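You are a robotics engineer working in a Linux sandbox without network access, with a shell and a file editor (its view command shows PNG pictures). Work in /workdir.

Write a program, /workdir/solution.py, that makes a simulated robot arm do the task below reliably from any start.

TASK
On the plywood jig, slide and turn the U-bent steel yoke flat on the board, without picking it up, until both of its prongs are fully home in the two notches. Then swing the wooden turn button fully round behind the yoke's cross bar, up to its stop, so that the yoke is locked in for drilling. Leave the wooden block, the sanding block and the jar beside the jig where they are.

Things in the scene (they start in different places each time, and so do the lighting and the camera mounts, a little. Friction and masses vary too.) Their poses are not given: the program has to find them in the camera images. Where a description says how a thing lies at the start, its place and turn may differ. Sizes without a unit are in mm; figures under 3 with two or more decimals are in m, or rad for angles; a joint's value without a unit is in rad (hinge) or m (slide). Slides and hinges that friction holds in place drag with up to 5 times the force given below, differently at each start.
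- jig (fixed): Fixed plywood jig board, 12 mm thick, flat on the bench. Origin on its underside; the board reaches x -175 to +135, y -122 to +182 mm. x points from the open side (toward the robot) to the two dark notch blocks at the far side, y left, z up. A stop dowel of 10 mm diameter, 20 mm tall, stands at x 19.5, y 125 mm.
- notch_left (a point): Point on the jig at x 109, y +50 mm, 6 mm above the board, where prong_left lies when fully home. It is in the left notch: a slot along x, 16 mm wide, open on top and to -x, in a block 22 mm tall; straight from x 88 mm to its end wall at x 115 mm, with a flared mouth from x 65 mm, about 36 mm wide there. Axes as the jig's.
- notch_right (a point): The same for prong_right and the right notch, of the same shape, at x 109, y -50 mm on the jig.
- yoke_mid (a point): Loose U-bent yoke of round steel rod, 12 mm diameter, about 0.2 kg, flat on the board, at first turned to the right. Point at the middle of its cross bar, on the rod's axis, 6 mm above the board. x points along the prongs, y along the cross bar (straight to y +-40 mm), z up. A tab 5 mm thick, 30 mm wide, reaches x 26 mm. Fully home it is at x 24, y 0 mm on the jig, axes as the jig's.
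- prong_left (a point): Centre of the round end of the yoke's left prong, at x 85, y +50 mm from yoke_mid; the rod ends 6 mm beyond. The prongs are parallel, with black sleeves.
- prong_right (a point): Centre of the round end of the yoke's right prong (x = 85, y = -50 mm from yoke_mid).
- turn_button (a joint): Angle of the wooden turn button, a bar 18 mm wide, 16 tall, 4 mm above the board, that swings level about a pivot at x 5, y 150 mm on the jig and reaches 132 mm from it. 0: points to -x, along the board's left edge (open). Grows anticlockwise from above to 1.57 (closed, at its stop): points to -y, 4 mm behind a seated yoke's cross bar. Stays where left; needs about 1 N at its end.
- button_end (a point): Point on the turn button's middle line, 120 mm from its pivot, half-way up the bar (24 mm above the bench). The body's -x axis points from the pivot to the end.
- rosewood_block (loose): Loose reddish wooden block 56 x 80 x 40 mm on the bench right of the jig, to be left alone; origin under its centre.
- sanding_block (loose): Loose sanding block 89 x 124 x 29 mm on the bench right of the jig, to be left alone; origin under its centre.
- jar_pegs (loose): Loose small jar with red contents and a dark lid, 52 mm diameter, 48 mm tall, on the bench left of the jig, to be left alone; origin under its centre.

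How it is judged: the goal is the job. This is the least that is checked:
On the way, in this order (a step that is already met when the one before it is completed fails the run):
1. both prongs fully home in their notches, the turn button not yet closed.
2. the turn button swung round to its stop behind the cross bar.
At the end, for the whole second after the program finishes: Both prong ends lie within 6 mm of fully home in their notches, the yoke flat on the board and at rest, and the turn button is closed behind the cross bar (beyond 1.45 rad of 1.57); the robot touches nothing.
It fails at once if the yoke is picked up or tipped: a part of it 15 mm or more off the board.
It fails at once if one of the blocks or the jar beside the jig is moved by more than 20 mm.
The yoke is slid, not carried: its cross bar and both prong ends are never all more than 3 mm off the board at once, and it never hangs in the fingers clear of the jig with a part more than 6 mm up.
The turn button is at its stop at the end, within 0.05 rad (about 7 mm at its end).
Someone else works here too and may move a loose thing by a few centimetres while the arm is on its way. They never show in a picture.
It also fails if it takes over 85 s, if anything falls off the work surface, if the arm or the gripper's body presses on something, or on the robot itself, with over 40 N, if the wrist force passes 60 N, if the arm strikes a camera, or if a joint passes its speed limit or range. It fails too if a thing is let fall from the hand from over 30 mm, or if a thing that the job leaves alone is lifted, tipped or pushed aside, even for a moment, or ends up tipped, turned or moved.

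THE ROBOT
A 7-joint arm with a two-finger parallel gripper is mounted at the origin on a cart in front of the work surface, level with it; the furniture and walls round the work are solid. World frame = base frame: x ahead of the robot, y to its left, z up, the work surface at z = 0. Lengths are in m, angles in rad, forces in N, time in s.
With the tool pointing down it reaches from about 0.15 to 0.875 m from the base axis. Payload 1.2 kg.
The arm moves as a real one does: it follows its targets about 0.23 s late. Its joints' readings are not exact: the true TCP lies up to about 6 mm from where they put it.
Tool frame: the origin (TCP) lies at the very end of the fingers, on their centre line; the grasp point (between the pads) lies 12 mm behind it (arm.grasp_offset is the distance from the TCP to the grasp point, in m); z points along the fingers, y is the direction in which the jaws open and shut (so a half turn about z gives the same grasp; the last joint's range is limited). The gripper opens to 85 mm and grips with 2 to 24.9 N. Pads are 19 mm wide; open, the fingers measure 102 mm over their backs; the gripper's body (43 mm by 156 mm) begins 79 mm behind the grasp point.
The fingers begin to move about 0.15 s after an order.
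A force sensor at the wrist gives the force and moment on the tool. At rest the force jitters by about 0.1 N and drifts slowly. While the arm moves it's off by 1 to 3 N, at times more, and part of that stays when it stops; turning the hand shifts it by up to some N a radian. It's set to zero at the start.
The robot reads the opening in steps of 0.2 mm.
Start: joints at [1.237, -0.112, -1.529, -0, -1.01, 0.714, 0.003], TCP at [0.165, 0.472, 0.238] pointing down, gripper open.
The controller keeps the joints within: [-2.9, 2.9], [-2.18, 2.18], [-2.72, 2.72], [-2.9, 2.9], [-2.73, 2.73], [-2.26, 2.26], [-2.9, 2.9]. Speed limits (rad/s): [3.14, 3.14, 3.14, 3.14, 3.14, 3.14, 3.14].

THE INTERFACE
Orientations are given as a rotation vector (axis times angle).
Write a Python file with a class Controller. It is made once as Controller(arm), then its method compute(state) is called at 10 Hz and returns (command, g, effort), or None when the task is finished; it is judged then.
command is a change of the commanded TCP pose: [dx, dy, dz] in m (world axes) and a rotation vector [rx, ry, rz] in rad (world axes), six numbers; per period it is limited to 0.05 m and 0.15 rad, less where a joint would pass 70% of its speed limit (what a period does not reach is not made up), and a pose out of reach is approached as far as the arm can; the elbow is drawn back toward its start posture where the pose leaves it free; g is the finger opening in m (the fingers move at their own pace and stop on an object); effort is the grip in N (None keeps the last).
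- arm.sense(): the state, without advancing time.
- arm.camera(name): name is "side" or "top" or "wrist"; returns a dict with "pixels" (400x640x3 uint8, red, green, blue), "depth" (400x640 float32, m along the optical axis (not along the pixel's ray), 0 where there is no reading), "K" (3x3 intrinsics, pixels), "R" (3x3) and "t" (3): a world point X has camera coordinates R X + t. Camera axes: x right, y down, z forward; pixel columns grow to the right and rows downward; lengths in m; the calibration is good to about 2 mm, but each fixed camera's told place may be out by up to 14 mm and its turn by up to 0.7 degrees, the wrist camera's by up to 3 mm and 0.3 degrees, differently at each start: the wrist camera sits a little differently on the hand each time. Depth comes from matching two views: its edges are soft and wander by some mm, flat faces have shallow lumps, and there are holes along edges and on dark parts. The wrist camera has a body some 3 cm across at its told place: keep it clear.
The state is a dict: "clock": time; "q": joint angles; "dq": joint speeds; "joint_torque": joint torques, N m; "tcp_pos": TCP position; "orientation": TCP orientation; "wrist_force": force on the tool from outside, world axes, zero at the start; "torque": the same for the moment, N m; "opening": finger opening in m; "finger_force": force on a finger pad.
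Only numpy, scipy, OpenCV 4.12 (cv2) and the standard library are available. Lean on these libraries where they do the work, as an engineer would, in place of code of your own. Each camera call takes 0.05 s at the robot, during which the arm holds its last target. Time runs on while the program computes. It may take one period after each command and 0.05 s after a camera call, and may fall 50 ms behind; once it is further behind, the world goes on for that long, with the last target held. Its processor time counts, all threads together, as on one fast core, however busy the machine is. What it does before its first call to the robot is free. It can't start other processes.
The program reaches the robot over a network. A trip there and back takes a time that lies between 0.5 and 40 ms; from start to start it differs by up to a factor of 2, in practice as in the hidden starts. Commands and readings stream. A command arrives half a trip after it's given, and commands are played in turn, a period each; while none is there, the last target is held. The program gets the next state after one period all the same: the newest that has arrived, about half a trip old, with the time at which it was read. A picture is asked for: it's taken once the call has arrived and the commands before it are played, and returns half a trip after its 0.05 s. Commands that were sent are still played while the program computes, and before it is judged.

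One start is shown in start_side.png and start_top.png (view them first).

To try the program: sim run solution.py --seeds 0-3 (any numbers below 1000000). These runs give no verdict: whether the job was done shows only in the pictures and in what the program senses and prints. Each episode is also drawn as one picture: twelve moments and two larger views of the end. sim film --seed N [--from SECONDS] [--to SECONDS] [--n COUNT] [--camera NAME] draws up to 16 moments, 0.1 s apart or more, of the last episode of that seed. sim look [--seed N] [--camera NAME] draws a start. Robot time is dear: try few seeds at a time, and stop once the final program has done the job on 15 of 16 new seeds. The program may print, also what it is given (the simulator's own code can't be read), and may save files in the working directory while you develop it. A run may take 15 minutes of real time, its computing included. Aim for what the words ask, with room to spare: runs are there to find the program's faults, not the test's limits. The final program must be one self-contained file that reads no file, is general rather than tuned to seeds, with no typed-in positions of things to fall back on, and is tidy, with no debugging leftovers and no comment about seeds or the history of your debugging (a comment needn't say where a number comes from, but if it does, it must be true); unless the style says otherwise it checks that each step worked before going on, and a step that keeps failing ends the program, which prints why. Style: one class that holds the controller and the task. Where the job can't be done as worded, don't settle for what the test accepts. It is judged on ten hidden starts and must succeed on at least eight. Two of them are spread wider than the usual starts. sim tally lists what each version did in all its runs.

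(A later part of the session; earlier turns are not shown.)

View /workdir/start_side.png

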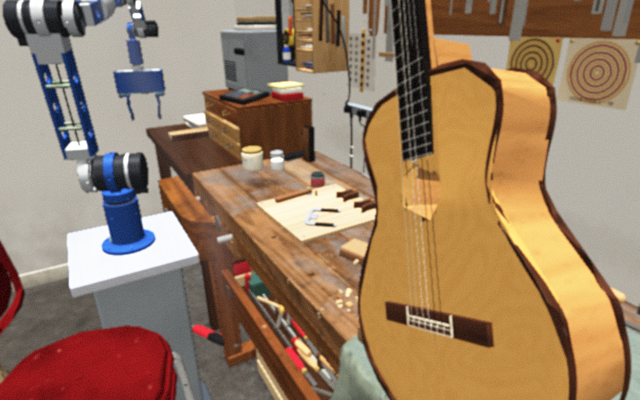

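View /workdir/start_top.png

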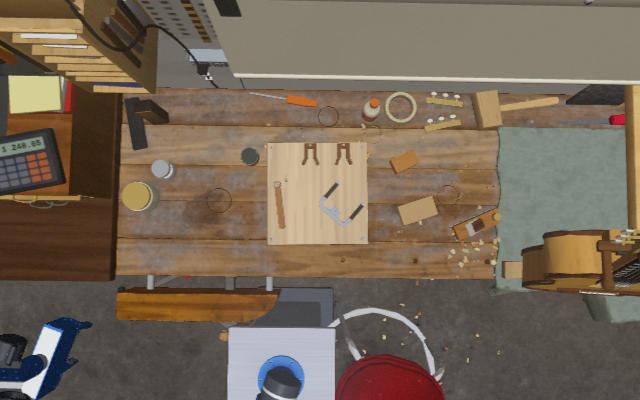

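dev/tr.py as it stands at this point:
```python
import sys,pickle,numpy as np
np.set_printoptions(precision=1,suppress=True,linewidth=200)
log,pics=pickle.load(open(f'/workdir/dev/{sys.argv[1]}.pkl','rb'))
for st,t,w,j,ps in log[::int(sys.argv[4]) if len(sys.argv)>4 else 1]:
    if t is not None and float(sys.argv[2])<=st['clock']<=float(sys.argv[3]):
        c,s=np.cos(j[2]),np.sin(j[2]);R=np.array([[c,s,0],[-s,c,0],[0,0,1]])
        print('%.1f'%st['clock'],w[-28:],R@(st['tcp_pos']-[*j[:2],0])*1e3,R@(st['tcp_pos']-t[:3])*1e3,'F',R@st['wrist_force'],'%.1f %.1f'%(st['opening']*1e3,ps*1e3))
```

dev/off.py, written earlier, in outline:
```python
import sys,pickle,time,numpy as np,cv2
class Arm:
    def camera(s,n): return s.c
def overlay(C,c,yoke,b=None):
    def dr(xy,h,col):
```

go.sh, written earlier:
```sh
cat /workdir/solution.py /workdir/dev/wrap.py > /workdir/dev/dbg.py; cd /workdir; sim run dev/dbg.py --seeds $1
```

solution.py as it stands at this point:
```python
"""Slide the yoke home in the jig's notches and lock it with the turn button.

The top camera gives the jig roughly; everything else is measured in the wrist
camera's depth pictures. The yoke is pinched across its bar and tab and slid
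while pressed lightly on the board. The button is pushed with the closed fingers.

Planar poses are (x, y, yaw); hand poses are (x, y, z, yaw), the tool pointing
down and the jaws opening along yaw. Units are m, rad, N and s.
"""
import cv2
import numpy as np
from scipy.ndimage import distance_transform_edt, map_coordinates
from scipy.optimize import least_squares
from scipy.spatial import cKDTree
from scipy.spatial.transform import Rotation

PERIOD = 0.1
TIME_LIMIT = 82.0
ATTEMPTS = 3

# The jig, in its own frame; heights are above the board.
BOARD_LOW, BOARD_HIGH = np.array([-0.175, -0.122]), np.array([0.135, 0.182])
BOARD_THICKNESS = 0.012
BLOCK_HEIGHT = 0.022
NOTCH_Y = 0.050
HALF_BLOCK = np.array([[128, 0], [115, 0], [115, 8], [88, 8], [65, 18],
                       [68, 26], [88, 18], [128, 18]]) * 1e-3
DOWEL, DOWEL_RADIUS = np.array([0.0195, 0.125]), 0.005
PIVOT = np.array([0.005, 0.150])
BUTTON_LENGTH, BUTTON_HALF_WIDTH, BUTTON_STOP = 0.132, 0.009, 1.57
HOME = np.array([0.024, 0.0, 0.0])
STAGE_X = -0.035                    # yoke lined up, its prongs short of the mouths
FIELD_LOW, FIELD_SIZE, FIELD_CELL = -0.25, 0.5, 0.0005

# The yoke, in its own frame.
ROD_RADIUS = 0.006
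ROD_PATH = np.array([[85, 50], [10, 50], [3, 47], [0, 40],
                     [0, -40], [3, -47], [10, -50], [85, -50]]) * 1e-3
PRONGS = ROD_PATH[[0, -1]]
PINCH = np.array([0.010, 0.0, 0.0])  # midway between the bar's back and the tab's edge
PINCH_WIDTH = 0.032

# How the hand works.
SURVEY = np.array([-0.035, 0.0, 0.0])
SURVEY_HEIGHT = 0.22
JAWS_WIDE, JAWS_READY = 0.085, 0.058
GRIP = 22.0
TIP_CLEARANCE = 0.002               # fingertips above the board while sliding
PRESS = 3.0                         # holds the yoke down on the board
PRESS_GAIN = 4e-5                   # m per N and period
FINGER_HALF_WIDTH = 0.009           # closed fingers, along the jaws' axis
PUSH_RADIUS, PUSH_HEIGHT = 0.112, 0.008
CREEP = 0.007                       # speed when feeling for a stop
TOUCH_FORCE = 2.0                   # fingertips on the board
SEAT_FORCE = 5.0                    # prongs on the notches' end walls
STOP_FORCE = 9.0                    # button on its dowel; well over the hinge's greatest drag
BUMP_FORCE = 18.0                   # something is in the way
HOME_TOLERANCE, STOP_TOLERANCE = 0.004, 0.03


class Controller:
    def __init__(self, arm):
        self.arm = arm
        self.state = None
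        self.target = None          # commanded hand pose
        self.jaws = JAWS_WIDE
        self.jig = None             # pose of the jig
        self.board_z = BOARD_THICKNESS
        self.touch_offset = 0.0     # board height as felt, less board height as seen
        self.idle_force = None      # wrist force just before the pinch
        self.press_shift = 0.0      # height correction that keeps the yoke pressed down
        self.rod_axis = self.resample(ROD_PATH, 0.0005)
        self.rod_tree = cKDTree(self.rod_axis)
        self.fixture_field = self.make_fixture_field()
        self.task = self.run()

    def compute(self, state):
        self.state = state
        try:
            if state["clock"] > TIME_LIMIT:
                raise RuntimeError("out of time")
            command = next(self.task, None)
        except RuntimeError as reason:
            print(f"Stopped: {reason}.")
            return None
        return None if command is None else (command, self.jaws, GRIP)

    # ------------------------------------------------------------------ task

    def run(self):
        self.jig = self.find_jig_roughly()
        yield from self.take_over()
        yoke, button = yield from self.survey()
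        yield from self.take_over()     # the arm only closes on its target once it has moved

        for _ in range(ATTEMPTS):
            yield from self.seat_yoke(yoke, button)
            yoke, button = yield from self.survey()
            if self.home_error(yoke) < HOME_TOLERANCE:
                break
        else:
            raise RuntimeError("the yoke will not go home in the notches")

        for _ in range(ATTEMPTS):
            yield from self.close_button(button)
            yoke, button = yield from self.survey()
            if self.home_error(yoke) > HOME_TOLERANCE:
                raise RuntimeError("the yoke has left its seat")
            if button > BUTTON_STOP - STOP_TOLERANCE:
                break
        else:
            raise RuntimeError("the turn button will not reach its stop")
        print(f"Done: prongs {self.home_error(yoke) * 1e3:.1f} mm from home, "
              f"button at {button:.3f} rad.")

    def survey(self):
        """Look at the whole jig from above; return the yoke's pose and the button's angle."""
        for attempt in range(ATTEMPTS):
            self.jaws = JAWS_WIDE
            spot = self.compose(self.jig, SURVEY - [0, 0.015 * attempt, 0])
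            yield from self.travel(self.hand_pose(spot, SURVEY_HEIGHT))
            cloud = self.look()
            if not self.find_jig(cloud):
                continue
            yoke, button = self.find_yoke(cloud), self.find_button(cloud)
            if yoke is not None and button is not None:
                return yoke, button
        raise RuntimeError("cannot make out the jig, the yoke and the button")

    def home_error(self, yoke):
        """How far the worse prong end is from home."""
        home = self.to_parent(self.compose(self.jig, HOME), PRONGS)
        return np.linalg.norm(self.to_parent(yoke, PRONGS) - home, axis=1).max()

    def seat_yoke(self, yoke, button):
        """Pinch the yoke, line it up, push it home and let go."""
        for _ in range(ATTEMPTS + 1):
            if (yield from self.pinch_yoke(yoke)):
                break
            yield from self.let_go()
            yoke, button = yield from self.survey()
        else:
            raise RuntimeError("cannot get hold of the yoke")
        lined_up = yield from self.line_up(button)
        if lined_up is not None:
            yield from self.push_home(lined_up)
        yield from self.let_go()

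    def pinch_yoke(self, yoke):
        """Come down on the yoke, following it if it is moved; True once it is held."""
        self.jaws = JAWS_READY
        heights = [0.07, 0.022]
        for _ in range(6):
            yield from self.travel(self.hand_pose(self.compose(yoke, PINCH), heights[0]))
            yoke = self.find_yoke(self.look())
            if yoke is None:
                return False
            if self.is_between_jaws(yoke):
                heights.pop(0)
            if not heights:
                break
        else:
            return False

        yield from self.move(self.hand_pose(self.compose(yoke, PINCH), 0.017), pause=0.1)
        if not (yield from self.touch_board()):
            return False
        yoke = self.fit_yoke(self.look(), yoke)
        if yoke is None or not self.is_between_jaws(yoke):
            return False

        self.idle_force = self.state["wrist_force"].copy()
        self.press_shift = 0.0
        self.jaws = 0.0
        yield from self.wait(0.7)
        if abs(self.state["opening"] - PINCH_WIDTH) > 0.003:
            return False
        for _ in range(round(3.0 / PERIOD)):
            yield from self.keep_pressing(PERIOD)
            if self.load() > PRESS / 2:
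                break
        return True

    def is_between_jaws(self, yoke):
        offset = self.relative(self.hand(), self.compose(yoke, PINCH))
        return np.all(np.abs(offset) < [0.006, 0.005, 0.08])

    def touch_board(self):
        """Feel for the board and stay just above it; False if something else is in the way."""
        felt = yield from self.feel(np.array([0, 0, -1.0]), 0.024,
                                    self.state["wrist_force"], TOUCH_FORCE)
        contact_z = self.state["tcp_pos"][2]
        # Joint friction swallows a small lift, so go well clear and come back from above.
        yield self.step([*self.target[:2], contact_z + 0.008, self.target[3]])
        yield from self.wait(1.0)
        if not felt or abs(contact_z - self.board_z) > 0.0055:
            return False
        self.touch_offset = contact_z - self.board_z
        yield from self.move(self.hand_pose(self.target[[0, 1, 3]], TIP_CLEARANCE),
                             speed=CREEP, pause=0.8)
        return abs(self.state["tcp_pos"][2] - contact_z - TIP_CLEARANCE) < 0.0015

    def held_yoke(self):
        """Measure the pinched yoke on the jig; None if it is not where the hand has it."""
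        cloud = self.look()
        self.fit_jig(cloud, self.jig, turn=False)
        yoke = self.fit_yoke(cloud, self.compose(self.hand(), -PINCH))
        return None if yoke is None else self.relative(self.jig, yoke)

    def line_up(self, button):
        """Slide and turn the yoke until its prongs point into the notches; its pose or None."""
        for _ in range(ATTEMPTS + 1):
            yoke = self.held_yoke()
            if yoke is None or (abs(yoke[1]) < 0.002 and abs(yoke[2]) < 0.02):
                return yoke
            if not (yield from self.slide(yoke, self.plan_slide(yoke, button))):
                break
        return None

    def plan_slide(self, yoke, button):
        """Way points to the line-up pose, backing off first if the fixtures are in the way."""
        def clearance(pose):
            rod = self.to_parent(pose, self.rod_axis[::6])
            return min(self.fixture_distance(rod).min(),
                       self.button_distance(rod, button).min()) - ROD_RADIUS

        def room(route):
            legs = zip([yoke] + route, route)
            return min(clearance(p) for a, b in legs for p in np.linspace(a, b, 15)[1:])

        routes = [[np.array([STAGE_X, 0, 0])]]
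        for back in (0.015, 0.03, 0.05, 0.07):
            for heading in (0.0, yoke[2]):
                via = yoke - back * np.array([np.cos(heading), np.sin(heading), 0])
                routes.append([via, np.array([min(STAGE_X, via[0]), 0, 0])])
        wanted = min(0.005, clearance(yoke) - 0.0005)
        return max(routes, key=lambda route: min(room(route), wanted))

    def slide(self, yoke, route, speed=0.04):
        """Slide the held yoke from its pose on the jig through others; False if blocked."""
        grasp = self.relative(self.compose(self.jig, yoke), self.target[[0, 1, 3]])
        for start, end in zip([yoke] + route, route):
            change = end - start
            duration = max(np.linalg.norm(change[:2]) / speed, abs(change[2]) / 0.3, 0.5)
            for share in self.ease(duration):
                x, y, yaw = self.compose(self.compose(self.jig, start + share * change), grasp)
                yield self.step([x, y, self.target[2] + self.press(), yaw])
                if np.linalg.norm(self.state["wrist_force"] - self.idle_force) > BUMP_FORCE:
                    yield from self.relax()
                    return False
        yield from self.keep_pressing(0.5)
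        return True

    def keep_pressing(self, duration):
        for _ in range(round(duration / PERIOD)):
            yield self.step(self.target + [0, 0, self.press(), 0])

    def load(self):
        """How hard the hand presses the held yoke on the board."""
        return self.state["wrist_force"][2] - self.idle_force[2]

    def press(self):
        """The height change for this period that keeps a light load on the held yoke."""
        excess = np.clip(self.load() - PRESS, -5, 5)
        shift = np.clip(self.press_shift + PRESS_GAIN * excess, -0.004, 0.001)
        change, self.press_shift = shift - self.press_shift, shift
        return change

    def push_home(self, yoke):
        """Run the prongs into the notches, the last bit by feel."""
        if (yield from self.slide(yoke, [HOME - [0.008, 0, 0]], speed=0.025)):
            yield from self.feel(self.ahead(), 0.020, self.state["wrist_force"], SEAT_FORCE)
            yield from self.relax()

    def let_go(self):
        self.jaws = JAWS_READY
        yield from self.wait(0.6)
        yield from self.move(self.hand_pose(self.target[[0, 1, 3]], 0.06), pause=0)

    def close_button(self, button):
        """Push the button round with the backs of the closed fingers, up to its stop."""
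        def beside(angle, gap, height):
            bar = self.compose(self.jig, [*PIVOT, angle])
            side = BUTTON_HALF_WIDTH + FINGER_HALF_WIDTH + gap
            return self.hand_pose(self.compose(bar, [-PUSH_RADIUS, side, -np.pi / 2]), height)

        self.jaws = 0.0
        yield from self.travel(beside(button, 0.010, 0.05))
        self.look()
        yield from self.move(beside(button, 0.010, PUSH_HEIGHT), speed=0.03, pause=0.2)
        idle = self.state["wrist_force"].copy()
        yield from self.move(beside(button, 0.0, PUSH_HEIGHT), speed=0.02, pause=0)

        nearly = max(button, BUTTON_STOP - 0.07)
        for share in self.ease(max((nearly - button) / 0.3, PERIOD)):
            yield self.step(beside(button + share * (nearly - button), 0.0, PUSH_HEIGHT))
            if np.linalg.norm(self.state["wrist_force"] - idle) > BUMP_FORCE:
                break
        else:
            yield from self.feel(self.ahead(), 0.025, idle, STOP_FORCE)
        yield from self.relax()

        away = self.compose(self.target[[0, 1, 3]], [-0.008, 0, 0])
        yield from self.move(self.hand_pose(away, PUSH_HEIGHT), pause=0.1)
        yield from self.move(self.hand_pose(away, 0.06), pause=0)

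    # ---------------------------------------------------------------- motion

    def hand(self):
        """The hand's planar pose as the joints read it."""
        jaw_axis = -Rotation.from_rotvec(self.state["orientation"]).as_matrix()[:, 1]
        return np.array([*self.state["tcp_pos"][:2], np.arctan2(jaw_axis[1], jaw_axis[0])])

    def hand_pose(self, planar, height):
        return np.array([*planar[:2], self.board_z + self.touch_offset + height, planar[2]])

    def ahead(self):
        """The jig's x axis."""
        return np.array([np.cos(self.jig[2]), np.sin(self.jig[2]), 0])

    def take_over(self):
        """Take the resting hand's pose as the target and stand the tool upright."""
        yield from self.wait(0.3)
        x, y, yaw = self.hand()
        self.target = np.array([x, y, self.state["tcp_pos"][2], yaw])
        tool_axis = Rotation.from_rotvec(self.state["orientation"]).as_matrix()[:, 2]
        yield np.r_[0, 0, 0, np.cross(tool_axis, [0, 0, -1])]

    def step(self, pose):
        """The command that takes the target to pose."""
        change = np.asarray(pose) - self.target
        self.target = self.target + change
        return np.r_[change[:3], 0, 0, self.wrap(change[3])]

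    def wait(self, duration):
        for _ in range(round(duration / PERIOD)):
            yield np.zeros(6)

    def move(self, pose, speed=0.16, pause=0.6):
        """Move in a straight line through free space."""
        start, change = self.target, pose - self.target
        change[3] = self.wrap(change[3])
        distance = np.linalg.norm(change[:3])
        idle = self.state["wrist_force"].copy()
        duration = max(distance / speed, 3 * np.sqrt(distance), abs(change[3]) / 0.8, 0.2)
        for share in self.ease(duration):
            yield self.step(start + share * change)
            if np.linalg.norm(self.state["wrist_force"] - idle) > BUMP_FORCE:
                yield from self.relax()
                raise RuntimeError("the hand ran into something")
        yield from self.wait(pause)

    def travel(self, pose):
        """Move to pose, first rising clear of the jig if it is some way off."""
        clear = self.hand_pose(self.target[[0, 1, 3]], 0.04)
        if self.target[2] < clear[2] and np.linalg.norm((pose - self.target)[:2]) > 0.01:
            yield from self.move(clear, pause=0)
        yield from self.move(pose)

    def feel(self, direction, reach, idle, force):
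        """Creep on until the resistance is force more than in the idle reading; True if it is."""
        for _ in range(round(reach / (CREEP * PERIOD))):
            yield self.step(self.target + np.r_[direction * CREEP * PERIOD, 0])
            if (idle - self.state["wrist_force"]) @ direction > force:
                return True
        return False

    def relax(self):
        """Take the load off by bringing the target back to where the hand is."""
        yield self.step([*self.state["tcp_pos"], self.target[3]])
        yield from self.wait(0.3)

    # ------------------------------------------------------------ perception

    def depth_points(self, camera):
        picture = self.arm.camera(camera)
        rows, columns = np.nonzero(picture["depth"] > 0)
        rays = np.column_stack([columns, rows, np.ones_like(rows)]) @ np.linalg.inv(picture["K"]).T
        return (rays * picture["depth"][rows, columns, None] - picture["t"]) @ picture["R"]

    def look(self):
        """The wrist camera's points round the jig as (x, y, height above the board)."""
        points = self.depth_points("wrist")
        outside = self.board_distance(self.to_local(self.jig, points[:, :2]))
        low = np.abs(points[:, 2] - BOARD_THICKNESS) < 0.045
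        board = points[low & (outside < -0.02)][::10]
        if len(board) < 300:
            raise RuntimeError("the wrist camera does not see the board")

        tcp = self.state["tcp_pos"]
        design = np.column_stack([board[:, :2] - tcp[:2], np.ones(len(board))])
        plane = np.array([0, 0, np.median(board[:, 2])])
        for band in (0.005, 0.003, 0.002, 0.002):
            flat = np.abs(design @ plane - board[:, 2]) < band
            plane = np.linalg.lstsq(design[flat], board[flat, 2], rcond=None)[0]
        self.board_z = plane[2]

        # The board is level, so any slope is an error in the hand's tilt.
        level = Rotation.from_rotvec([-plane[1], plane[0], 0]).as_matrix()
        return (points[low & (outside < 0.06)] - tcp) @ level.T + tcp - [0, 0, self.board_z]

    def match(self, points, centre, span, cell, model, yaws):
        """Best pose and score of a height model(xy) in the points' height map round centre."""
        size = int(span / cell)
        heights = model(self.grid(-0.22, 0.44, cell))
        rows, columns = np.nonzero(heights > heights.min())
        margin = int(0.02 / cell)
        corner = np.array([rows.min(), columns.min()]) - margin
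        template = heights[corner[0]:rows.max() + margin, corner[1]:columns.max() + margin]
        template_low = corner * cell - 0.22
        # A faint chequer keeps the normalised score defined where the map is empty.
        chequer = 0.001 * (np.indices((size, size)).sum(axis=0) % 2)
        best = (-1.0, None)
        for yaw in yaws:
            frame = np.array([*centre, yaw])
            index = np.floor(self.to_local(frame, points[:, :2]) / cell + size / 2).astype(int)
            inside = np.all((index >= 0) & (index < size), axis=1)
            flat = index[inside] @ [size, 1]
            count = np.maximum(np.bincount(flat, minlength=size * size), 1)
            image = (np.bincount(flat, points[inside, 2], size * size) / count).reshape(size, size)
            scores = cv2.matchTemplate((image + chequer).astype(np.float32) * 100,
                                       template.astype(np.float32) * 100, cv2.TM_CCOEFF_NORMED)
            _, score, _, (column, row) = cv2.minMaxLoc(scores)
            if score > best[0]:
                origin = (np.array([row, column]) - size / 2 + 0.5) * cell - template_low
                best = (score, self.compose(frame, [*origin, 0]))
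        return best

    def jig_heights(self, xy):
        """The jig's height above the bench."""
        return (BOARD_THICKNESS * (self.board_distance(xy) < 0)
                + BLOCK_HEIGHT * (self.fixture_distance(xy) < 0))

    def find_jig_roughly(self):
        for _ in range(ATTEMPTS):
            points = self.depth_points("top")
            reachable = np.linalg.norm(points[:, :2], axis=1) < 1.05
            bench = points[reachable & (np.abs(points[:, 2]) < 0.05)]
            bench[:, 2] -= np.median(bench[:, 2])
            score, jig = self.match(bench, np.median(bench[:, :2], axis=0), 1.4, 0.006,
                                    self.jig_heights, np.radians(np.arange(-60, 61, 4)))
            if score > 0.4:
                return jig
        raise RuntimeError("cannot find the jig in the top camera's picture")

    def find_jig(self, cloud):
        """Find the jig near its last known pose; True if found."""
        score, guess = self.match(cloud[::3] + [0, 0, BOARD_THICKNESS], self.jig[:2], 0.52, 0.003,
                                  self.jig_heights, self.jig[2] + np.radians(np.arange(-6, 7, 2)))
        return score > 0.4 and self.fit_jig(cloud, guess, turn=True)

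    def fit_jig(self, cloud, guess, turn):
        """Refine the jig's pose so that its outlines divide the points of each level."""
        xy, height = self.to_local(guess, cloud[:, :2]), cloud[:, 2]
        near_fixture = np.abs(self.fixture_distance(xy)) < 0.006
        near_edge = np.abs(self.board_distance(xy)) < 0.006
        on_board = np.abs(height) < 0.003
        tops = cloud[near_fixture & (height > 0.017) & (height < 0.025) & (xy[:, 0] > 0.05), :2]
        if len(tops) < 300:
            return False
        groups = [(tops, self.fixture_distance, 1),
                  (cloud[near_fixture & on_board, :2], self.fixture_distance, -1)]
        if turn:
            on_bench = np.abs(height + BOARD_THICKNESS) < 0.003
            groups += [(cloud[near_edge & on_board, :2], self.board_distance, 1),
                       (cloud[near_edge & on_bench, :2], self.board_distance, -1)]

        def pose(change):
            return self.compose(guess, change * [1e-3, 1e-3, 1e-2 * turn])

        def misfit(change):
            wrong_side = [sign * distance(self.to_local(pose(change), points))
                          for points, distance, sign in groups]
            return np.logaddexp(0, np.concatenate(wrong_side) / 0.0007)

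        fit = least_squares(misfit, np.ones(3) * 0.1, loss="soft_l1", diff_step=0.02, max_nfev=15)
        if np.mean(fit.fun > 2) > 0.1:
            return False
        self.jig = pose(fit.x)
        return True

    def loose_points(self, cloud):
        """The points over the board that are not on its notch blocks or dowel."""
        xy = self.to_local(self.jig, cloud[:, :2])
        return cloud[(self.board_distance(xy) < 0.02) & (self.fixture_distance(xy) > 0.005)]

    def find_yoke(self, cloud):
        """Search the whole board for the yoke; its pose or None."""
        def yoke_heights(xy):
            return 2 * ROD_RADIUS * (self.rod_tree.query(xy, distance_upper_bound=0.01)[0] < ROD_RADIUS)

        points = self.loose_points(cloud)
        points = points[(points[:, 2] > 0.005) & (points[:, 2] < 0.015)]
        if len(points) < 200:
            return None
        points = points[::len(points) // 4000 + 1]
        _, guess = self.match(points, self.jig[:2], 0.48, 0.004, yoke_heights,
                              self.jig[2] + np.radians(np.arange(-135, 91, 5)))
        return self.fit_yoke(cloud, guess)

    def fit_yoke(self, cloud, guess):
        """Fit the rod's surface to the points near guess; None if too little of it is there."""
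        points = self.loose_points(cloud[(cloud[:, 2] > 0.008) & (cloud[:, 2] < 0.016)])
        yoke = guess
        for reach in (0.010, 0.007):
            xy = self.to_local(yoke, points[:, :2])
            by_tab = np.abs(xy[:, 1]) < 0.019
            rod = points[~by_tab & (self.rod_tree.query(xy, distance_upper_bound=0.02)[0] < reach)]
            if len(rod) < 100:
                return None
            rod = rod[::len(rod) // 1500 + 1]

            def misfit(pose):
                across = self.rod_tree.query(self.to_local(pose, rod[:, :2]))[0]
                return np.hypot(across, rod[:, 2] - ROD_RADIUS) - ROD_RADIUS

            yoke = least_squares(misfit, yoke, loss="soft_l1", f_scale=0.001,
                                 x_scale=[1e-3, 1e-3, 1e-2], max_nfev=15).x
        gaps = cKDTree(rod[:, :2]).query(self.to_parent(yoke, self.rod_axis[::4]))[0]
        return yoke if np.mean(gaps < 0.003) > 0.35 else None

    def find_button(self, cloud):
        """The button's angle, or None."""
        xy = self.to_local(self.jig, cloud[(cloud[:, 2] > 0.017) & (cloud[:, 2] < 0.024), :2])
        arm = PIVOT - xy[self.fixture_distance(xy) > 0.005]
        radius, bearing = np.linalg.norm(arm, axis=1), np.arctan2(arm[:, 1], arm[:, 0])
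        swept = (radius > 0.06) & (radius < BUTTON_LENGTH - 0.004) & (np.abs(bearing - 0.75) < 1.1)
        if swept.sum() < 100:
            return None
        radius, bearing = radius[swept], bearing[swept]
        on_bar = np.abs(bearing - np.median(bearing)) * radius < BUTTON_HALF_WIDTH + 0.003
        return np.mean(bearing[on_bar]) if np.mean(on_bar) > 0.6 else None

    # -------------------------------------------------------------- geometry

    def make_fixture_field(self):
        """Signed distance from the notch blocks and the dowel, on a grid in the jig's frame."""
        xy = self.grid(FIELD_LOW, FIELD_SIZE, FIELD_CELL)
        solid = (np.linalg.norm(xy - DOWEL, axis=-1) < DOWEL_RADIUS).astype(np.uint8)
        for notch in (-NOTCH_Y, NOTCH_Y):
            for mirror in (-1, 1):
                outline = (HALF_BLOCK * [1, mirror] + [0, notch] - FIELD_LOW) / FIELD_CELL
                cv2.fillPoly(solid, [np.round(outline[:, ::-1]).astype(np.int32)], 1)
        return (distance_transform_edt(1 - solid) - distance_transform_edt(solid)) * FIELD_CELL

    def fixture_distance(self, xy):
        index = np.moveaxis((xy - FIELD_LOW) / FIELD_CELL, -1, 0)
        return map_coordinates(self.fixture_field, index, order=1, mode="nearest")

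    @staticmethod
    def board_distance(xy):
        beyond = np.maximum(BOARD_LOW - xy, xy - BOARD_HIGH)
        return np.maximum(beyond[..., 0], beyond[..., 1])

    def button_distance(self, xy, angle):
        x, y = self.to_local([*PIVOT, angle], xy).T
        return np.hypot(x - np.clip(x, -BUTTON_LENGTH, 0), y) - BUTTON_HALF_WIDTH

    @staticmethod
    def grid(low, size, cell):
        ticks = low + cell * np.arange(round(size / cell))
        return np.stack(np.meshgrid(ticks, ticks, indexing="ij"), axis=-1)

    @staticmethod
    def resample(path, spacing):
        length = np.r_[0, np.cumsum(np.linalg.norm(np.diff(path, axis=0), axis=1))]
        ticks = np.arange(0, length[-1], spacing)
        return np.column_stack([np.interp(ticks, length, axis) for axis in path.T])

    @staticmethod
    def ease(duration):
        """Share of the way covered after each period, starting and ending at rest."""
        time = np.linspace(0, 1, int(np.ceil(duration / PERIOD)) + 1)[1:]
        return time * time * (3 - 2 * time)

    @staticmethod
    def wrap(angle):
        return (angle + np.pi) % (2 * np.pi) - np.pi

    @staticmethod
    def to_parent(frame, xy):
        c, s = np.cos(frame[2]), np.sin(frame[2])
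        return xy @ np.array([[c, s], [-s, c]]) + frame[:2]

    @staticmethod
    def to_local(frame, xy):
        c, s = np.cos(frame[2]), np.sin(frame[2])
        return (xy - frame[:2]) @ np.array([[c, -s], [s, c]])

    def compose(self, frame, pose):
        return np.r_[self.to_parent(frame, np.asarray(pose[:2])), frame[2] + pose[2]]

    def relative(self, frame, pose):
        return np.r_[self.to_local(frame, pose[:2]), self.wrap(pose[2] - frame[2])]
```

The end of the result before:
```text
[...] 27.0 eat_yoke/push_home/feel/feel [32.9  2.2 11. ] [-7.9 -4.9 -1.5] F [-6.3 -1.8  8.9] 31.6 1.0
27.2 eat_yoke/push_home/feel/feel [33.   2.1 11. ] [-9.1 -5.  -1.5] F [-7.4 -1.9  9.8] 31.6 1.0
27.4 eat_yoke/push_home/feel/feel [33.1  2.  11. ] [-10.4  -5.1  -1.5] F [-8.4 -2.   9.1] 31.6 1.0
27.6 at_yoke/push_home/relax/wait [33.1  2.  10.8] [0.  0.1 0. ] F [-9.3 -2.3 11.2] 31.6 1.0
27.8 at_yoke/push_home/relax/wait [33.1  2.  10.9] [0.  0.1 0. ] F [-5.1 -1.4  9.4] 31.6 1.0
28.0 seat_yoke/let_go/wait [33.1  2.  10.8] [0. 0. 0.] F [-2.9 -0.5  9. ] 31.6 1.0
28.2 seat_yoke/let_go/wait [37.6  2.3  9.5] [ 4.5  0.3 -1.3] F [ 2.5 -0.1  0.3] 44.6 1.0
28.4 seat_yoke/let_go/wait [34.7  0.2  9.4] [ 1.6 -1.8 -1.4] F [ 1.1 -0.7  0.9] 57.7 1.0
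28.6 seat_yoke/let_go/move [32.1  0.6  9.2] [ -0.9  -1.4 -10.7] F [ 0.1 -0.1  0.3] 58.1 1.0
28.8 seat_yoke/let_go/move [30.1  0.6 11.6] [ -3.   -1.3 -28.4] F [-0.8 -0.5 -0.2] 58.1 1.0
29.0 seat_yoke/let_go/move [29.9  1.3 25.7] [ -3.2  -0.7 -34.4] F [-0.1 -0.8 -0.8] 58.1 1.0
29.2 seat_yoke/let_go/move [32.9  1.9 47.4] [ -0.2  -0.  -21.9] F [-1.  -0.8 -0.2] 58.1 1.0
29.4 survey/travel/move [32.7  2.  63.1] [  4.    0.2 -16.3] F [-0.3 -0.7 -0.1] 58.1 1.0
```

```bash
cd /workdir; python3 - <<'E'
s=open('solution.py').read()
def rep(a,b):
    global s
    assert s.count(a)==1,a
    s=s.replace(a,b)
rep("self.compose(self.jig, yoke), self.target[[0, 1, 3]])","self.compose(self.jig, yoke), self.hand())")
rep("(abs(yoke[1]) < 0.002 and abs(yoke[2]) < 0.02)","(abs(yoke[1]) < 0.005 and abs(yoke[2]) < 0.03)")
rep("""        if (yield from self.slide(yoke, [HOME - [0.008, 0, 0]], speed=0.025)):
""","""        # Friction leaves the hand a little to one side; a straight run takes that out.
        route = [np.array([yoke[0], 0, 0]), HOME - [0.006, 0, 0]]
        if (yield from self.slide(yoke, route, speed=0.025)):
""")
rep("STAGE_X = -0.035 ","STAGE_X = -0.040 ")
rep("""        yield self.step([*self.state["tcp_pos"], self.target[3]])
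""","""        x, y, z = self.state["tcp_pos"]
        yield self.step([x, y, max(z, self.target[2]), self.target[3]])
""")
open('solution.py','w').write(s)
E
bash dev/go.sh 5;python3 dev/tr.py run_610_25 19 28 2;  bash dev/go.sh 9-12 | grep -v "tip 70\|tip 22\."
```

```text
seed 5: ran (65.21 s, 1.68 s of it while the program computed)
  peaks (forces smoothed over 0.04 s; joint_speed as a share of its limit): {'wrist_N': 14.21, 'joint_speed': 0.44}
  printed:
    5.0 jig [610.5  25.8  -5. ] yoke [-88.3  -3.4 -47.4] inhand [-48.4 -10.3 -48.5] tip 227.1 off 0.0 open 84.6 tops [11.9 11.7 11.4 11.6 12.1]
       button 0.022
    7.5 jig [610.5  25.8  -5. ] yoke [-88.1  -5.7 -47.6] inhand [ 1.7 -1.8 -0.1] tip 70.2 off 0.0 open 58.1 tops [11.7 12.1 11.6 11.9 12. ]
    8.9 jig [610.5  25.8  -5. ] yoke [-88.4  -5.7 -47.5] inhand [-0.4 -0.4  0.1] tip 22.2 off 0.0 open 58.1 tops [11.9 11.9 11.7 11.7 11.7]
    11.9   feel True [ 0.3 -0.1  3.8] [-81.4 -12.9 -47. ]
    14.8 jig [610.5  25.8  -5. ] yoke [-88.5  -5.7 -47.5] inhand [-0.2 -0.1 -0. ] tip 2.0 off 2.0 open 58.1 tops [11.9 11.8 11.8 11.7 12.1]
    16.2 jig [609.4  23.2  -5. ] yoke [-86.8  -4.  -47.4] inhand [ 1.7 -0.1  0.1] tip 1.9 off 2.0 open 31.6 tops [12.1 11.9 11.8 11.8 11.8]
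    19.6 jig [609.1  25.6  -5. ] yoke [-41.4  -5.7  -0.7] inhand [ 1.6 -0.  -0.1] tip 1.9 off 2.0 open 31.6 tops [11.8 11.9 11.8 11.7 11.9]
    20.8 jig [608.9  25.5  -5. ] yoke [-41.   -5.7  -0.4] inhand [ 1.6 -0.1 -0.1] tip 1.9 off 2.0 open 31.6 tops [12.  12.  11.8 11.7 12.1]
    22.0 jig [609.   25.6  -5. ] yoke [-41.   -5.7  -0.4] inhand [ 1.6 -0.  -0.1] tip 1.9 off 2.0 open 31.6 tops [11.9 11.9 11.6 11.7 11.9]
    26.5 jig [610.5  25.9  -5.1] yoke [-41.2  -5.8  -0.2] inhand [ 5.4 -5.4 -0.3] tip 219.6 off 2.0 open 84.6 tops [12.2 12.  11.6 11.6 11.8]
       button 0.024
    28.4 jig [610.5  25.9  -5.1] yoke [-42.1  -5.9  -0.5] inhand [-1.2  0.5 -0.2] tip 70.5 off 2.0 open 58.1 tops [11.8 11.8 11.5 11.6 11.5]
    29.9 jig [610.5  25.9  -5.1] yoke [-42.2  -6.1  -0.3] inhand [-0.2 -0.2  0.2] tip 22.3 off 2.0 open 58.1 tops [12.  12.  11.9 11.9 11.6]
    33.1   feel True [-0.2 -0.3  2.2] [-32.2  -6.2  -0.3]
    35.9 jig [610.5  25.9  -5.1] yoke [-42.4  -6.1  -0.3] inhand [-0.3  0.  -0.1] tip 2.0 off 2.1 open 58.1 tops [12.  11.8 11.8 11.8 11.9]
    37.3 jig [609.   25.6  -5.1] yoke [-39.5  -5.7  -0.5] inhand [ 1.7  0.1 -0.2] tip 1.9 off 2.1 open 31.6 tops [11.9 12.1 11.7 11.8 12.1]
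    38.5 jig [609.   25.7  -5.1] yoke [-38.   -2.3   0.3] inhand [1.7 0.2 0. ] tip 1.9 off 2.1 open 31.6 tops [12.2 12.3 11.8 11.9 12.2]
    44.9   feel True [-8.6 -1.5 10.7] [33.1  1.8 -0. ]
    48.6 jig [610.5  25.7  -5.1] yoke [23.9  2.1  0.1] inhand [70.7  0.9  0. ] tip 219.5 off 2.1 open 84.6 tops [11.6 11.9 11.5 11.5 11.8]
       button 0.02
    60.3   feel True [-8.5 -3.9  4.9] [-15.4  37.4  -4. ]
    63.7 jig [610.3  25.7  -5. ] yoke [24.3  2.   0.2] inhand [69.3  2.   0.2] tip 219.7 off 2.1 open 84.6 tops [11.8 11.8 11.7 11.3 11.4]
       button 1.566
    Done: prongs 2.4 mm from home, button at 1.566 rad.
    slide load,lateral,z,shift min [ 1.7  0.2 10.9 -0.7] max [11.6  7.3 11.4  1. ]
    log run_610_25
seed 5 drawn, picture: /workdir/pics/film_13_5.png
1 run
19.1 /line_up/slide/keep_pressing [-34.6  -3.7  11.2] [-2.9 -3.9 -1.2] F [-2.3 -1.   7. ] 31.6 1.0
19.3 /line_up/slide/keep_pressing [-33.8  -3.5  11.2] [-2.1 -3.6 -1.3] F [-2.2 -1.1  7. ] 31.6 1.0
19.5 /line_up/slide/keep_pressing [-33.5  -3.5  11.2] [-1.8 -3.7 -1.3] F [-1.9 -1.3  7.1] 31.6 1.0
19.9 seat_yoke/line_up/slide [-33.   -5.8  11.2] [-0.5 -2.  -1.3] F [-1.9 -1.2  7.3] 31.6 1.0
20.1 seat_yoke/line_up/slide [-32.9  -5.8  11.2] [-1.2 -5.2 -1.3] F [-2.1 -0.6  7.3] 31.6 1.0
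20.3 /line_up/slide/keep_pressing [-32.9  -5.8  11.2] [-1.4 -5.8 -1.3] F [-1.9 -1.6  7. ] 31.6 1.0
20.5 /line_up/slide/keep_pressing [-32.8  -5.7  11.2] [-1.2 -5.8 -1.3] F [-1.5 -1.6  6.3] 31.6 1.0
20.7 /line_up/slide/keep_pressing [-32.7  -5.7  11.2] [-1.1 -5.7 -1.2] F [-1.4 -1.7  6.2] 31.6 1.0
21.1 seat_yoke/line_up/slide [-32.6  -5.7  11.2] [-0.3 -2.  -1.3] F [-1.6 -1.7  7. ] 31.6 1.0
21.3 seat_yoke/line_up/slide [-32.6  -5.6  11.2] [-0.9 -5.1 -1.3] F [-1.5 -1.5  7.8] 31.6 1.0
21.5 /line_up/slide/keep_pressing [-32.6  -5.6  11.2] [-1.  -5.7 -1.3] F [-1.6 -1.5  7.9] 31.6 1.0
21.7 /line_up/slide/keep_pressing [-32.6  -5.7  11.2] [-1.  -5.8 -1.3] F [-1.5 -1.7  7.5] 31.6 1.0
21.9 /line_up/slide/keep_pressing [-32.6  -5.7  11.2] [-1.  -5.7 -1.3] F [-1.5 -1.6  7.4] 31.6 1.0
22.3 seat_yoke/line_up/slide [-32.7  -5.7  11.2] [-0.4 -2.  -1.3] F [-1.5 -1.5  7.4] 31.6 1.0
22.5 seat_yoke/line_up/slide [-32.6  -5.7  11.2] [-0.9 -5.1 -1.3] F [-1.7 -1.5  8.1] 31.6 1.0
22.7 /line_up/slide/keep_pressing [-32.6  -5.7  11.2] [-1.  -5.7 -1.3] F [-1.8 -1.5  8.1] 31.6 1.0
22.9 /line_up/slide/keep_pressing [-32.6  -5.7  11.2] [-1.  -5.7 -1.3] F [-1.7 -1.5  7. ] 31.6 1.0
23.1 /line_up/slide/keep_pressing [-32.6  -5.7  11.2] [-1.  -5.7 -1.3] F [-1.5 -1.6  6.7] 31.6 1.0
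23.3 seat_yoke/let_go/wait [-32.6  -5.7  11.2] [-1.  -5.7 -1.3] F [-1.6 -1.6  6.8] 31.6 1.0
23.5 seat_yoke/let_go/wait [-31.3  -1.4   9.9] [ 0.4 -1.5 -2.6] F [-0.1 -0.9  0.2] 44.6 1.0
23.7 seat_yoke/let_go/wait [-33.7   1.7  10. ] [-2.1  1.6 -2.4] F [-0.5 -0.6 -0.3] 57.7 1.0
23.9 seat_yoke/let_go/move [-32.6   1.1  11.3] [ -1.    1.1 -10.1] F [-0.1 -0.4 -0.2] 58.1 1.0
24.1 seat_yoke/let_go/move [-33.    1.   13.3] [ -1.4   1.  -27.6] F [-0.3 -0.8 -0.5] 58.1 1.0
24.3 seat_yoke/let_go/move [-32.3   1.   27.7] [ -0.7   1.  -32.7] F [-0.3 -0.   0. ] 58.1 1.0
24.5 seat_yoke/let_go/move [-31.4   0.5  48.2] [  0.3   0.5 -21.1] F [-0.2 -0.6 -0.6] 58.1 1.0
24.7 survey/travel/move [-31.2   0.1  63.4] [  0.7   0.1 -16.1] F [ 0.5 -0.  -0.1] 58.1 1.0
24.9 survey/travel/move [-32.1  -0.1  71.9] [  0.3  -0.1 -33.5] F [-0.1 -0.4 -0.1] 71.0 1.0
25.1 survey/travel/move [-32.3  -0.2  89.7] [  0.9  -0.2 -50.4] F [ 0.4 -0.4 -0.4] 84.2 1.0
25.3 survey/travel/move [-32.3  -0.2 119. ] [  1.6  -0.2 -57.5] F [-0.2 -0.5 -0.5] 84.6 1.0
25.5 survey/travel/move [-32.7  -0.2 153.9] [  1.8  -0.2 -53.7] F [ 0.4 -0.4  0.3] 84.6 1.0
25.7 survey/travel/move [-33.4  -0.3 187.8] [  1.5  -0.3 -38.8] F [0.9 0.5 0.1] 84.6 1.0
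25.9 survey/travel/move/wait [-34.1  -0.4 213.8] [  0.9  -0.4 -15.5] F [-0.3 -0.4  0.9] 84.6 1.0
26.1 survey/travel/move/wait [-34.8  -0.3 225.8] [ 0.2 -0.3 -3.4] F [-0.6 -0.2  0.3] 84.6 1.0
26.3 survey/travel/move/wait [-35.1  -0.1 228.3] [-0.1 -0.1 -1. ] F [-0.2 -0.3 -0.2] 84.6 1.0
26.5 _yoke/pinch_yoke/travel/move [-36.6  -0.5 228.9] [-0.2  0.   2.6] F [-0.  -0.2 -0.1] 84.6 1.0
26.8 _yoke/pinch_yoke/travel/move [-36.5  -0.4 229.1] [-0.9  0.9 23.3] F [-0.3 -0.4  0.1] 82.4 1.0
27.0 _yoke/pinch_yoke/travel/move [-34.1  -0.1 221.5] [ 0.5  2.4 48.6] F [ 0.6 -0.1 -0.2] 60.5 1.0
27.2 _yoke/pinch_yoke/travel/move [-34.6  -0.3 195.1] [-1.4  3.5 59.4] F [-0.2  0.5  0.8] 58.1 1.0
27.4 _yoke/pinch_yoke/travel/move [-33.6  -2.2 159.3] [-1.6  2.9 56.5] F [-0.1  0.1 -0.5] 58.1 1.0
27.6 _yoke/pinch_yoke/travel/move [-32.5  -4.1 123.8] [-1.2  1.7 41.5] F [-0.4 -0.4  0.1] 58.1 1.0
27.8 /pinch_yoke/travel/move/wait [-31.8  -5.4  96.1] [-0.5  0.5 16.7] F [-0.2 -0.3 -0.6] 58.1 1.0
seed 9: ran (45.16 s, 0.92 s of it while the program computed)
  peaks (forces smoothed over 0.04 s; joint_speed as a share of its limit): {'wrist_N': 13.32, 'joint_speed': 0.45}
  printed:
    5.0 jig [608.4  31.5   6.4] yoke [-72.5  12.3 -25. ] inhand [-40.2  -3.3 -22.7] tip 225.7 off 0.0 open 84.6 tops [12.  12.3 11.5 11.9 12.4]
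       button 0.014
    7.5 jig [608.4  31.5   6.4] yoke [-73.4  11.9 -25.2] inhand [-0.8 -0.9 -0.1] tip 69.9 off 0.0 open 58.1 tops [12.1 12.1 11.5 11.7 11.9]
    12.2   feel True [-0.6 -0.3  3. ] [-64.6   7.5 -25. ]
    15.0 jig [608.4  31.5   6.4] yoke [-73.9  11.6 -25. ] inhand [-0.2 -0.2  0.1] tip 1.9 off 0.4 open 58.1 tops [11.9 11.9 11.8 11.7 12. ]
    16.4 jig [606.4  30.    6.4] yoke [-70.   12.5 -24.9] inhand [2.2 0.1 0.1] tip 1.8 off 0.4 open 31.6 tops [11.9 12.  11.8 11.8 11.8]
    18.6 jig [606.6  31.2   6.4] yoke [-42.2   1.9   0.2] inhand [2.1 0.  0.1] tip 1.7 off 0.4 open 31.6 tops [12.1 11.9 11.7 11.7 11.9]
    24.4   feel True [-8.2 -0.2  9.6] [32.4 -0.9 -0.2]
    28.1 jig [607.9  31.7   6.4] yoke [24.2 -0.4 -0.1] inhand [70.7 -0.1 -0.1] tip 220.1 off 0.4 open 84.6 tops [11.7 11.7 11.5 11.7 11.8]
       button 0.017
    40.2   feel True [-10.6  -1.9   2.6] [-15.9  37.9  -4. ]
    43.6 jig [607.8  31.5   6.4] yoke [24.5 -0.6  0.3] inhand [69.5 -1.1  0.3] tip 220.1 off 0.4 open 84.6 tops [11.6 11.7 12.1 11.8 12.2]
       button 1.565
    Done: prongs 0.8 mm from home, button at 1.565 rad.
    slide load,lateral,z,shift min [ 2.   1.1 11.  -0.6] max [ 9.9  3.8 11.3  1. ]
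    log run_617_39
seed 10: ran (44.55 s, 0.89 s of it while the program computed)
  peaks (forces smoothed over 0.04 s; joint_speed as a share of its limit): {'wrist_N': 12.28, 'joint_speed': 0.45}
  printed:
    5.0 jig [561.9 -26.5  -7.9] yoke [-76.9 -10.8 -26.9] inhand [-37.4 -27.2 -26.9] tip 226.8 off 0.0 open 84.6 tops [11.9 12.  11.7 12.  12. ]
       button 0.114
    11.9   feel True [-0.3  0.2  2.2] [-70.  -14.8 -26.9]
    14.7 jig [561.9 -26.5  -7.9] yoke [-79.  -10.2 -27. ] inhand [-0.2 -0.  -0. ] tip 2.0 off 2.1 open 58.1 tops [11.9 12.  11.7 11.6 11.9]
    16.2 jig [559.  -26.2  -7.9] yoke [-76.5  -9.8 -27. ] inhand [-1.1 -0.  -0.1] tip 2.0 off 2.1 open 31.6 tops [12.  11.9 11.9 11.7 11.9]
    18.5 jig [560.2 -26.6  -7.9] yoke [-44.   -4.8  -0.3] inhand [-1.  -0.  -0.2] tip 1.9 off 2.1 open 31.6 tops [11.9 12.  11.9 11.8 11.9]
    24.0   feel True [-7.7  1.   9.1] [35.8  0.2  0. ]
    27.7 jig [561.9 -26.4  -7.9] yoke [24.1  0.8 -0.2] inhand [70.9  0.1 -0.3] tip 219.5 off 2.1 open 84.6 tops [11.6 11.9 11.7 11.6 11.7]
       button 0.118
    39.7   feel True [-8.9 -0.4  6.5] [-12.6  40.1  -3.9]
    43.1 jig [561.9 -26.5  -7.9] yoke [23.8  0.7 -0.3] inhand [68.8  1.2 -0.2] tip 219.6 off 2.1 open 84.6 tops [12.  11.9 12.1 11.9 12.2]
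       button 1.564
    Done: prongs 0.6 mm from home, button at 1.564 rad.
    slide load,lateral,z,shift min [-1.3  0.1 11.2 -1.2] max [10.9  3.5 11.7  1. ]
    log run_566_-16
seed 11: ran (45.01 s, 0.91 s of it while the program computed)
  peaks (forces smoothed over 0.04 s; joint_speed as a share of its limit): {'wrist_N': 13.11, 'joint_speed': 0.45}
  printed:
    5.1 jig [571.5 -44.4 -10.8] yoke [-86.4  12.7 -45.3] inhand [-27.4   3.4 -44.1] tip 227.0 off 0.0 open 84.6 tops [11.9 11.6 11.2 11.7 11.9]
       button 0.243
    11.8   feel True [-0.4 -0.1  2.5] [-82.5   4.7 -45.4]
    14.6 jig [571.5 -44.4 -10.8] yoke [-89.7  11.9 -45.4] inhand [-0.2 -0.1 -0. ] tip 1.9 off 1.9 open 58.1 tops [12.  12.  11.8 11.7 11.8]
    16.1 jig [567.  -45.6 -10.8] yoke [-84.3  12.9 -45.2] inhand [ 1.8 -0.1  0.2] tip 1.9 off 1.9 open 31.6 tops [11.9 12.  11.7 11.6 12. ]
    19.4 jig [570.  -44.7 -10.8] yoke [-45.    0.9   0.1] inhand [1.8 0.1 0.1] tip 1.8 off 1.9 open 31.6 tops [11.8 11.9 11.7 11.7 11.9]
    25.4   feel True [-7.4 -0.  10.1] [32.6  1.6  0. ]
    29.1 jig [571.5 -44.5 -10.8] yoke [24.1  1.9  0.2] inhand [70.5  2.1  0.2] tip 219.9 off 1.9 open 84.6 tops [11.8 11.9 11.7 11.8 11.6]
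       button 0.245
    40.1   feel True [-10.9  -0.9   6.7] [-15.6  37.8  -3.9]
    43.5 jig [571.4 -44.7 -10.8] yoke [24.   2.   0.2] inhand [69.   1.9  0.3] tip 219.9 off 1.9 open 84.6 tops [11.8 11.9 11.5 11.9 11.7]
       button 1.564
    Done: prongs 2.3 mm from home, button at 1.564 rad.
    slide load,lateral,z,shift min [ 1.9  0.8 11.2 -0.7] max [10.   2.7 11.5  1. ]
    log run_553_-41
seed 12: ran (83.36 s, 2.47 s of it while the program computed)
  peaks (forces smoothed over 0.04 s; joint_speed as a share of its limit): {'wrist_N': 15.51, 'joint_speed': 0.46}
  printed:
    4.9 jig [538.8 -17.8  -7.5] yoke [-81.4  -8.7 -45.2] inhand [-42.1 -28.8 -44.7] tip 224.6 off 0.0 open 84.6 tops [12.  11.6 12.  11.6 11.9]
       button 0.229
    7.4 jig [538.8 -17.8  -7.5] yoke [-81.6  -9.  -45.7] inhand [-0.5 -0.5 -0.4] tip 69.9 off 0.0 open 58.1 tops [12.1 12.  11.9 11.7 11.8]
    12.2   feel True [-0.3  0.4  2.7] [-74.8 -16.1 -45.8]
    15.0 jig [538.8 -17.8  -7.5] yoke [-82.   -9.  -45.8] inhand [-0.  -0.2  0. ] tip 2.0 off -0.7 open 58.1 tops [12.  12.  11.9 12.  11.8]
    16.3 jig [537.4 -19.2  -7.5] yoke [-80.5  -7.7 -45.8] inhand [ 0.6 -0.2 -0. ] tip 1.9 off -0.7 open 31.6 tops [12.  11.9 11.9 11.9 11.8]
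    19.7 jig [537.1 -17.9  -7.5] yoke [-41.5  -5.7  -0.3] inhand [ 0.7 -0.1 -0. ] tip 1.9 off -0.7 open 31.6 tops [12.1 11.9 11.7 11.8 11.6]
    20.9 jig [537.2 -17.9  -7.5] yoke [-41.4  -5.5  -0.2] inhand [ 0.7 -0.1 -0. ] tip 1.9 off -0.7 open 31.6 tops [12.  11.9 11.8 11.8 11.9]
    22.1 jig [537.2 -17.9  -7.5] yoke [-41.5  -5.6  -0.1] inhand [ 0.6 -0.1 -0. ] tip 1.9 off -0.7 open 31.6 tops [12.1 12.  11.9 11.7 12. ]
    26.5 jig [538.8 -17.9  -7.4] yoke [-41.7  -5.6  -0.3] inhand [ 4.9 -5.2 -0.2] tip 220.2 off -0.7 open 84.6 tops [11.9 12.1 12.4 12.1 12. ]
       button 0.226
    33.3   feel True [-1.1 -0.3  4.8] [-32.9  -5.8  -0.2]
    36.1 jig [538.8 -17.9  -7.4] yoke [-43.   -5.7  -0.3] inhand [-0.   0.  -0.1] tip 2.0 off -0.7 open 58.1 tops [12.  11.9 11.8 11.9 11.8]
    37.5 jig [537.2 -18.   -7.4] yoke [-41.   -5.4  -0.3] inhand [ 0.7  0.  -0.1] tip 1.9 off -0.7 open 31.6 tops [11.9 11.9 11.8 12.  11.9]
    38.7 jig [537.2 -18.1  -7.4] yoke [-41.   -5.2  -0.4] inhand [ 0.6  0.2 -0.2] tip 1.8 off -0.7 open 31.6 tops [11.9 12.  11.9 11.7 11.8]
    39.9 jig [537.2 -18.1  -7.4] yoke [-41.   -5.3  -0.3] inhand [ 0.6 -0.  -0.1] tip 1.8 off -0.7 open 31.6 tops [11.9 11.9 11.9 11.9 12. ]
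    41.1 jig [537.3 -18.   -7.4] yoke [-41.1  -5.4  -0.2] inhand [ 0.6 -0.  -0. ] tip 1.8 off -0.7 open 31.6 tops [12.  12.1 11.8 11.9 12. ]
    45.6 jig [538.8 -17.8  -7.4] yoke [-41.2  -6.    0.2] inhand [ 5.4 -5.4  0.2] tip 220.1 off -0.7 open 84.6 tops [11.7 11.8 11.4 11.9 12.2]
       button 0.229
    52.3   feel True [-1.   0.1  4.9] [-32.4  -5.9  -0.2]
    55.1 jig [538.8 -17.8  -7.4] yoke [-42.6  -5.8  -0.2] inhand [-0.2  0.1 -0.1] tip 1.9 off -0.7 open 58.1 tops [12.  11.9 11.8 11.7 11.9]
    56.5 jig [537.3 -18.   -7.4] yoke [-40.5  -5.4  -0.3] inhand [ 0.7  0.  -0.1] tip 1.9 off -0.7 open 31.6 tops [12.1 12.1 11.8 11.9 11.8]
    57.7 jig [537.3 -17.9  -7.4] yoke [-39.8  -4.4  -0.1] inhand [ 0.7 -0.  -0.1] tip 1.8 off -0.7 open 31.6 tops [12.  12.1 11.9 11.8 12.1]
    63.6   feel True [-9.3  0.3 12.3] [33.8  1.9 -0.1]
    67.3 jig [538.8 -17.7  -7.4] yoke [24.   2.1 -0.1] inhand [70.5  2.  -0.2] tip 220.1 off -0.7 open 84.6 tops [12.1 11.7 12.  11.9 11.7]
       button 0.229
    78.5   feel True [-10.3  -1.2   8.9] [-14.6  38.9  -3.9]
    81.9 jig [538.5 -17.7  -7.5] yoke [24.  2. -0.] inhand [68.8  2.1 -0.1] tip 220.1 off -0.7 open 84.6 tops [12.  12.3 11.7 11.9 11.5]
       button 1.564
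    Done: prongs 1.9 mm from home, button at 1.564 rad.
    slide load,lateral,z,shift min [ 1.9  0.5 11.3 -0.6] max [11.   4.1 11.7  1. ]
    log run_541_-7
seed 9 drawn, picture: /workdir/pics/film_17_9.png
seed 10 drawn, picture: /workdir/pics/film_17_10.png
seed 11 drawn, picture: /workdir/pics/film_17_11.png
seed 12 drawn, picture: /workdir/pics/film_17_12.png
4 run
```

```bash
cd /workdir; python3 - <<'E'
s=open('solution.py').read()
def rep(a,b):
    global s
    assert s.count(a)==1,a
    s=s.replace(a,b)
rep("(abs(yoke[1]) < 0.005 and abs(yoke[2]) < 0.03)","(abs(yoke[1]) < MOUTH_PLAY and abs(yoke[2]) < 0.04)")
rep("FIELD_LOW, FIELD_SIZE","MOUTH_PLAY = 0.010                  # how far to one side a prong still enters a mouth\nFIELD_LOW, FIELD_SIZE")
open('solution.py','w').write(s)
E
cat > dev/v4.py <<'E'
import sys,glob; sys.path.insert(0,'dev')
from off import *
A=Arm();C=S.Controller(A);u=np.array([1e3,1e3,57.3]); om=C.match; sc=[]
def m(*a):
    r=om(*a);sc.append(r[0]);return r
C.match=m
for f in sorted(glob.glob('dev/run_*.pkl')):
    log,pics=pickle.load(open(f,'rb')); sc.clear()
    A.c=pics[0][1]; C.jig=C.find_jig_roughly(); P=C.depth_points('top'); xy=C.to_local(C.jig,P[:,:2]); k=C.board_distance(xy)<-.01
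    D=np.c_[P[:,:2],np.ones(len(P))]; P[:,2]-=D@np.linalg.lstsq(D[k],P[k,2],rcond=None)[0]; P=P[k]; P=C.loose_points(P); P=P[(P[:,2]>.005)&(P[:,2]<.015)]
    s,g=om(P,C.jig[:2],.48,.004,lambda xy:.012*(C.rod_tree.query(xy)[0]<.006),C.jig[2]+np.radians(np.arange(-90,30,4))); y0=C.relative(C.jig,g)
    C.state,A.c,_=pics[1]; cl=C.look(); C.find_jig(cl); y1=C.relative(C.jig,C.find_yoke(cl))
    print(f,np.array(sc),y0*u,y1*u,'holes',np.mean(A.c['depth']==0).round(3))
E
python3 dev/v4.py
```

```text
dev/run_517_4.pkl [0.78 0.72 0.82] [-115.88  -65.39  -18.  ] [-74.44  -3.86 -44.31] holes 0.018
dev/run_529_22.pkl [0.78 0.72 0.8 ] [-131.26  -21.82  -38.  ] [-82.4   11.38 -27.63] holes 0.019
dev/run_531_-99.pkl [0.78 0.74 0.81] [-105.42  -56.55  -10.  ] [-79.8    3.62 -33.1 ] holes 0.021
dev/run_541_-7.pkl [0.78 0.7  0.81] [-136.8   -24.94  -30.  ] [-81.36  -8.73 -45.23] holes 0.019
dev/run_553_-41.pkl [0.76 0.72 0.81] [-105.18   53.53  -26.  ] [-86.42  12.73 -45.25] holes 0.019
dev/run_564_7.pkl [0.75 0.75 0.8 ] [-35.96 108.2  -50.  ] [-86.98  -1.96 -44.75] holes 0.02
dev/run_566_-16.pkl [0.73 0.71 0.8 ] [-62.26 107.2  -42.  ] [-76.87 -10.81 -26.91] holes 0.018
dev/run_581_79.pkl [0.73 0.72 0.79] [-27.83  89.81 -74.01] [-81.76  -2.39 -38.02] holes 0.021
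dev/run_586_11.pkl [0.77 0.74 0.8 ] [ -0.67 140.43 -54.  ] [-75.29   7.02 -47.14] holes 0.019
dev/run_593_29.pkl [0.77 0.74 0.81] [ 74.18 145.91 -62.  ] [-65.1    3.93 -40.37] holes 0.018
dev/run_610_25.pkl [0.75 0.73 0.81] [ 79.15 137.46 -78.01] [-88.25  -3.43 -47.44] holes 0.017
dev/run_617_39.pkl [0.75 0.71 0.81] [-106.17   80.    -82.01] [-72.49  12.34 -25.04] holes 0.019
Traceback (most recent call last):
  File "<stdin>", line 7, in <module>
  File "<stdin>", line 4, in rep
AssertionError: FIELD_LOW, FIELD_SIZE
```

```bash
cd /workdir; python3 - <<'E'
s=open('solution.py').read()
def rep(a,b):
    global s
    assert s.count(a)==1,a
    s=s.replace(a,b)
rep("(abs(yoke[1]) < 0.005 and abs(yoke[2]) < 0.03)","(abs(yoke[1]) < MOUTH_PLAY and abs(yoke[2]) < 0.04)")
rep("\nFIELD_LOW, FIELD_SIZE","\nMOUTH_PLAY = 0.009                  # this far to one side a prong still enters its mouth\nFIELD_LOW, FIELD_SIZE")
open('solution.py','w').write(s)
E
sed -i 's/P=P\[(P\[:,2\]>.005)&(P\[:,2\]<.015)\]/P=P[C.to_local(C.jig,P[:,:2])[:,1]<.09]/' dev/v4.py; python3 dev/v4.py
```

```text
dev/run_517_4.pkl [0.78 0.72 0.82] [-159.37   36.46    2.  ] [-74.44  -3.86 -44.31] holes 0.018
dev/run_529_22.pkl [0.78 0.72 0.8 ] [-160.85   35.64   -2.  ] [-82.4   11.38 -27.63] holes 0.019
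dev/run_531_-99.pkl [0.78 0.74 0.81] [-159.37   36.46    2.  ] [-79.8    3.62 -33.1 ] holes 0.021
dev/run_541_-7.pkl [0.78 0.7  0.81] [-159.37   36.46    2.  ] [-81.36  -8.73 -45.23] holes 0.019
dev/run_553_-41.pkl [0.76 0.72 0.81] [ 52.86 -21.86  14.  ] [-86.42  12.73 -45.25] holes 0.019
dev/run_564_7.pkl [0.75 0.75 0.8 ] [  6.     2.   -90.01] [-86.98  -1.96 -44.75] holes 0.02
dev/run_566_-16.pkl [0.73 0.71 0.8 ] [ 50.6  -16.24   2.  ] [-76.87 -10.81 -26.91] holes 0.018
dev/run_581_79.pkl [0.73 0.72 0.79] [ 18.96 -64.5  -14.  ] [-81.76  -2.39 -38.02] holes 0.021
dev/run_586_11.pkl [0.77 0.74 0.8 ] [-10.39   5.29 -86.01] [-75.29   7.02 -47.14] holes 0.019
dev/run_593_29.pkl [0.77 0.74 0.81] [-30.    -6.   -90.01] [-65.1    3.93 -40.37] holes 0.018
dev/run_610_25.pkl [0.75 0.73 0.81] [-42.    -2.   -90.01] [-88.25  -3.43 -47.44] holes 0.017
dev/run_617_39.pkl [0.75 0.71 0.81] [  3.43 -60.63 -14.  ] [-72.49  12.34 -25.04] holes 0.019
```

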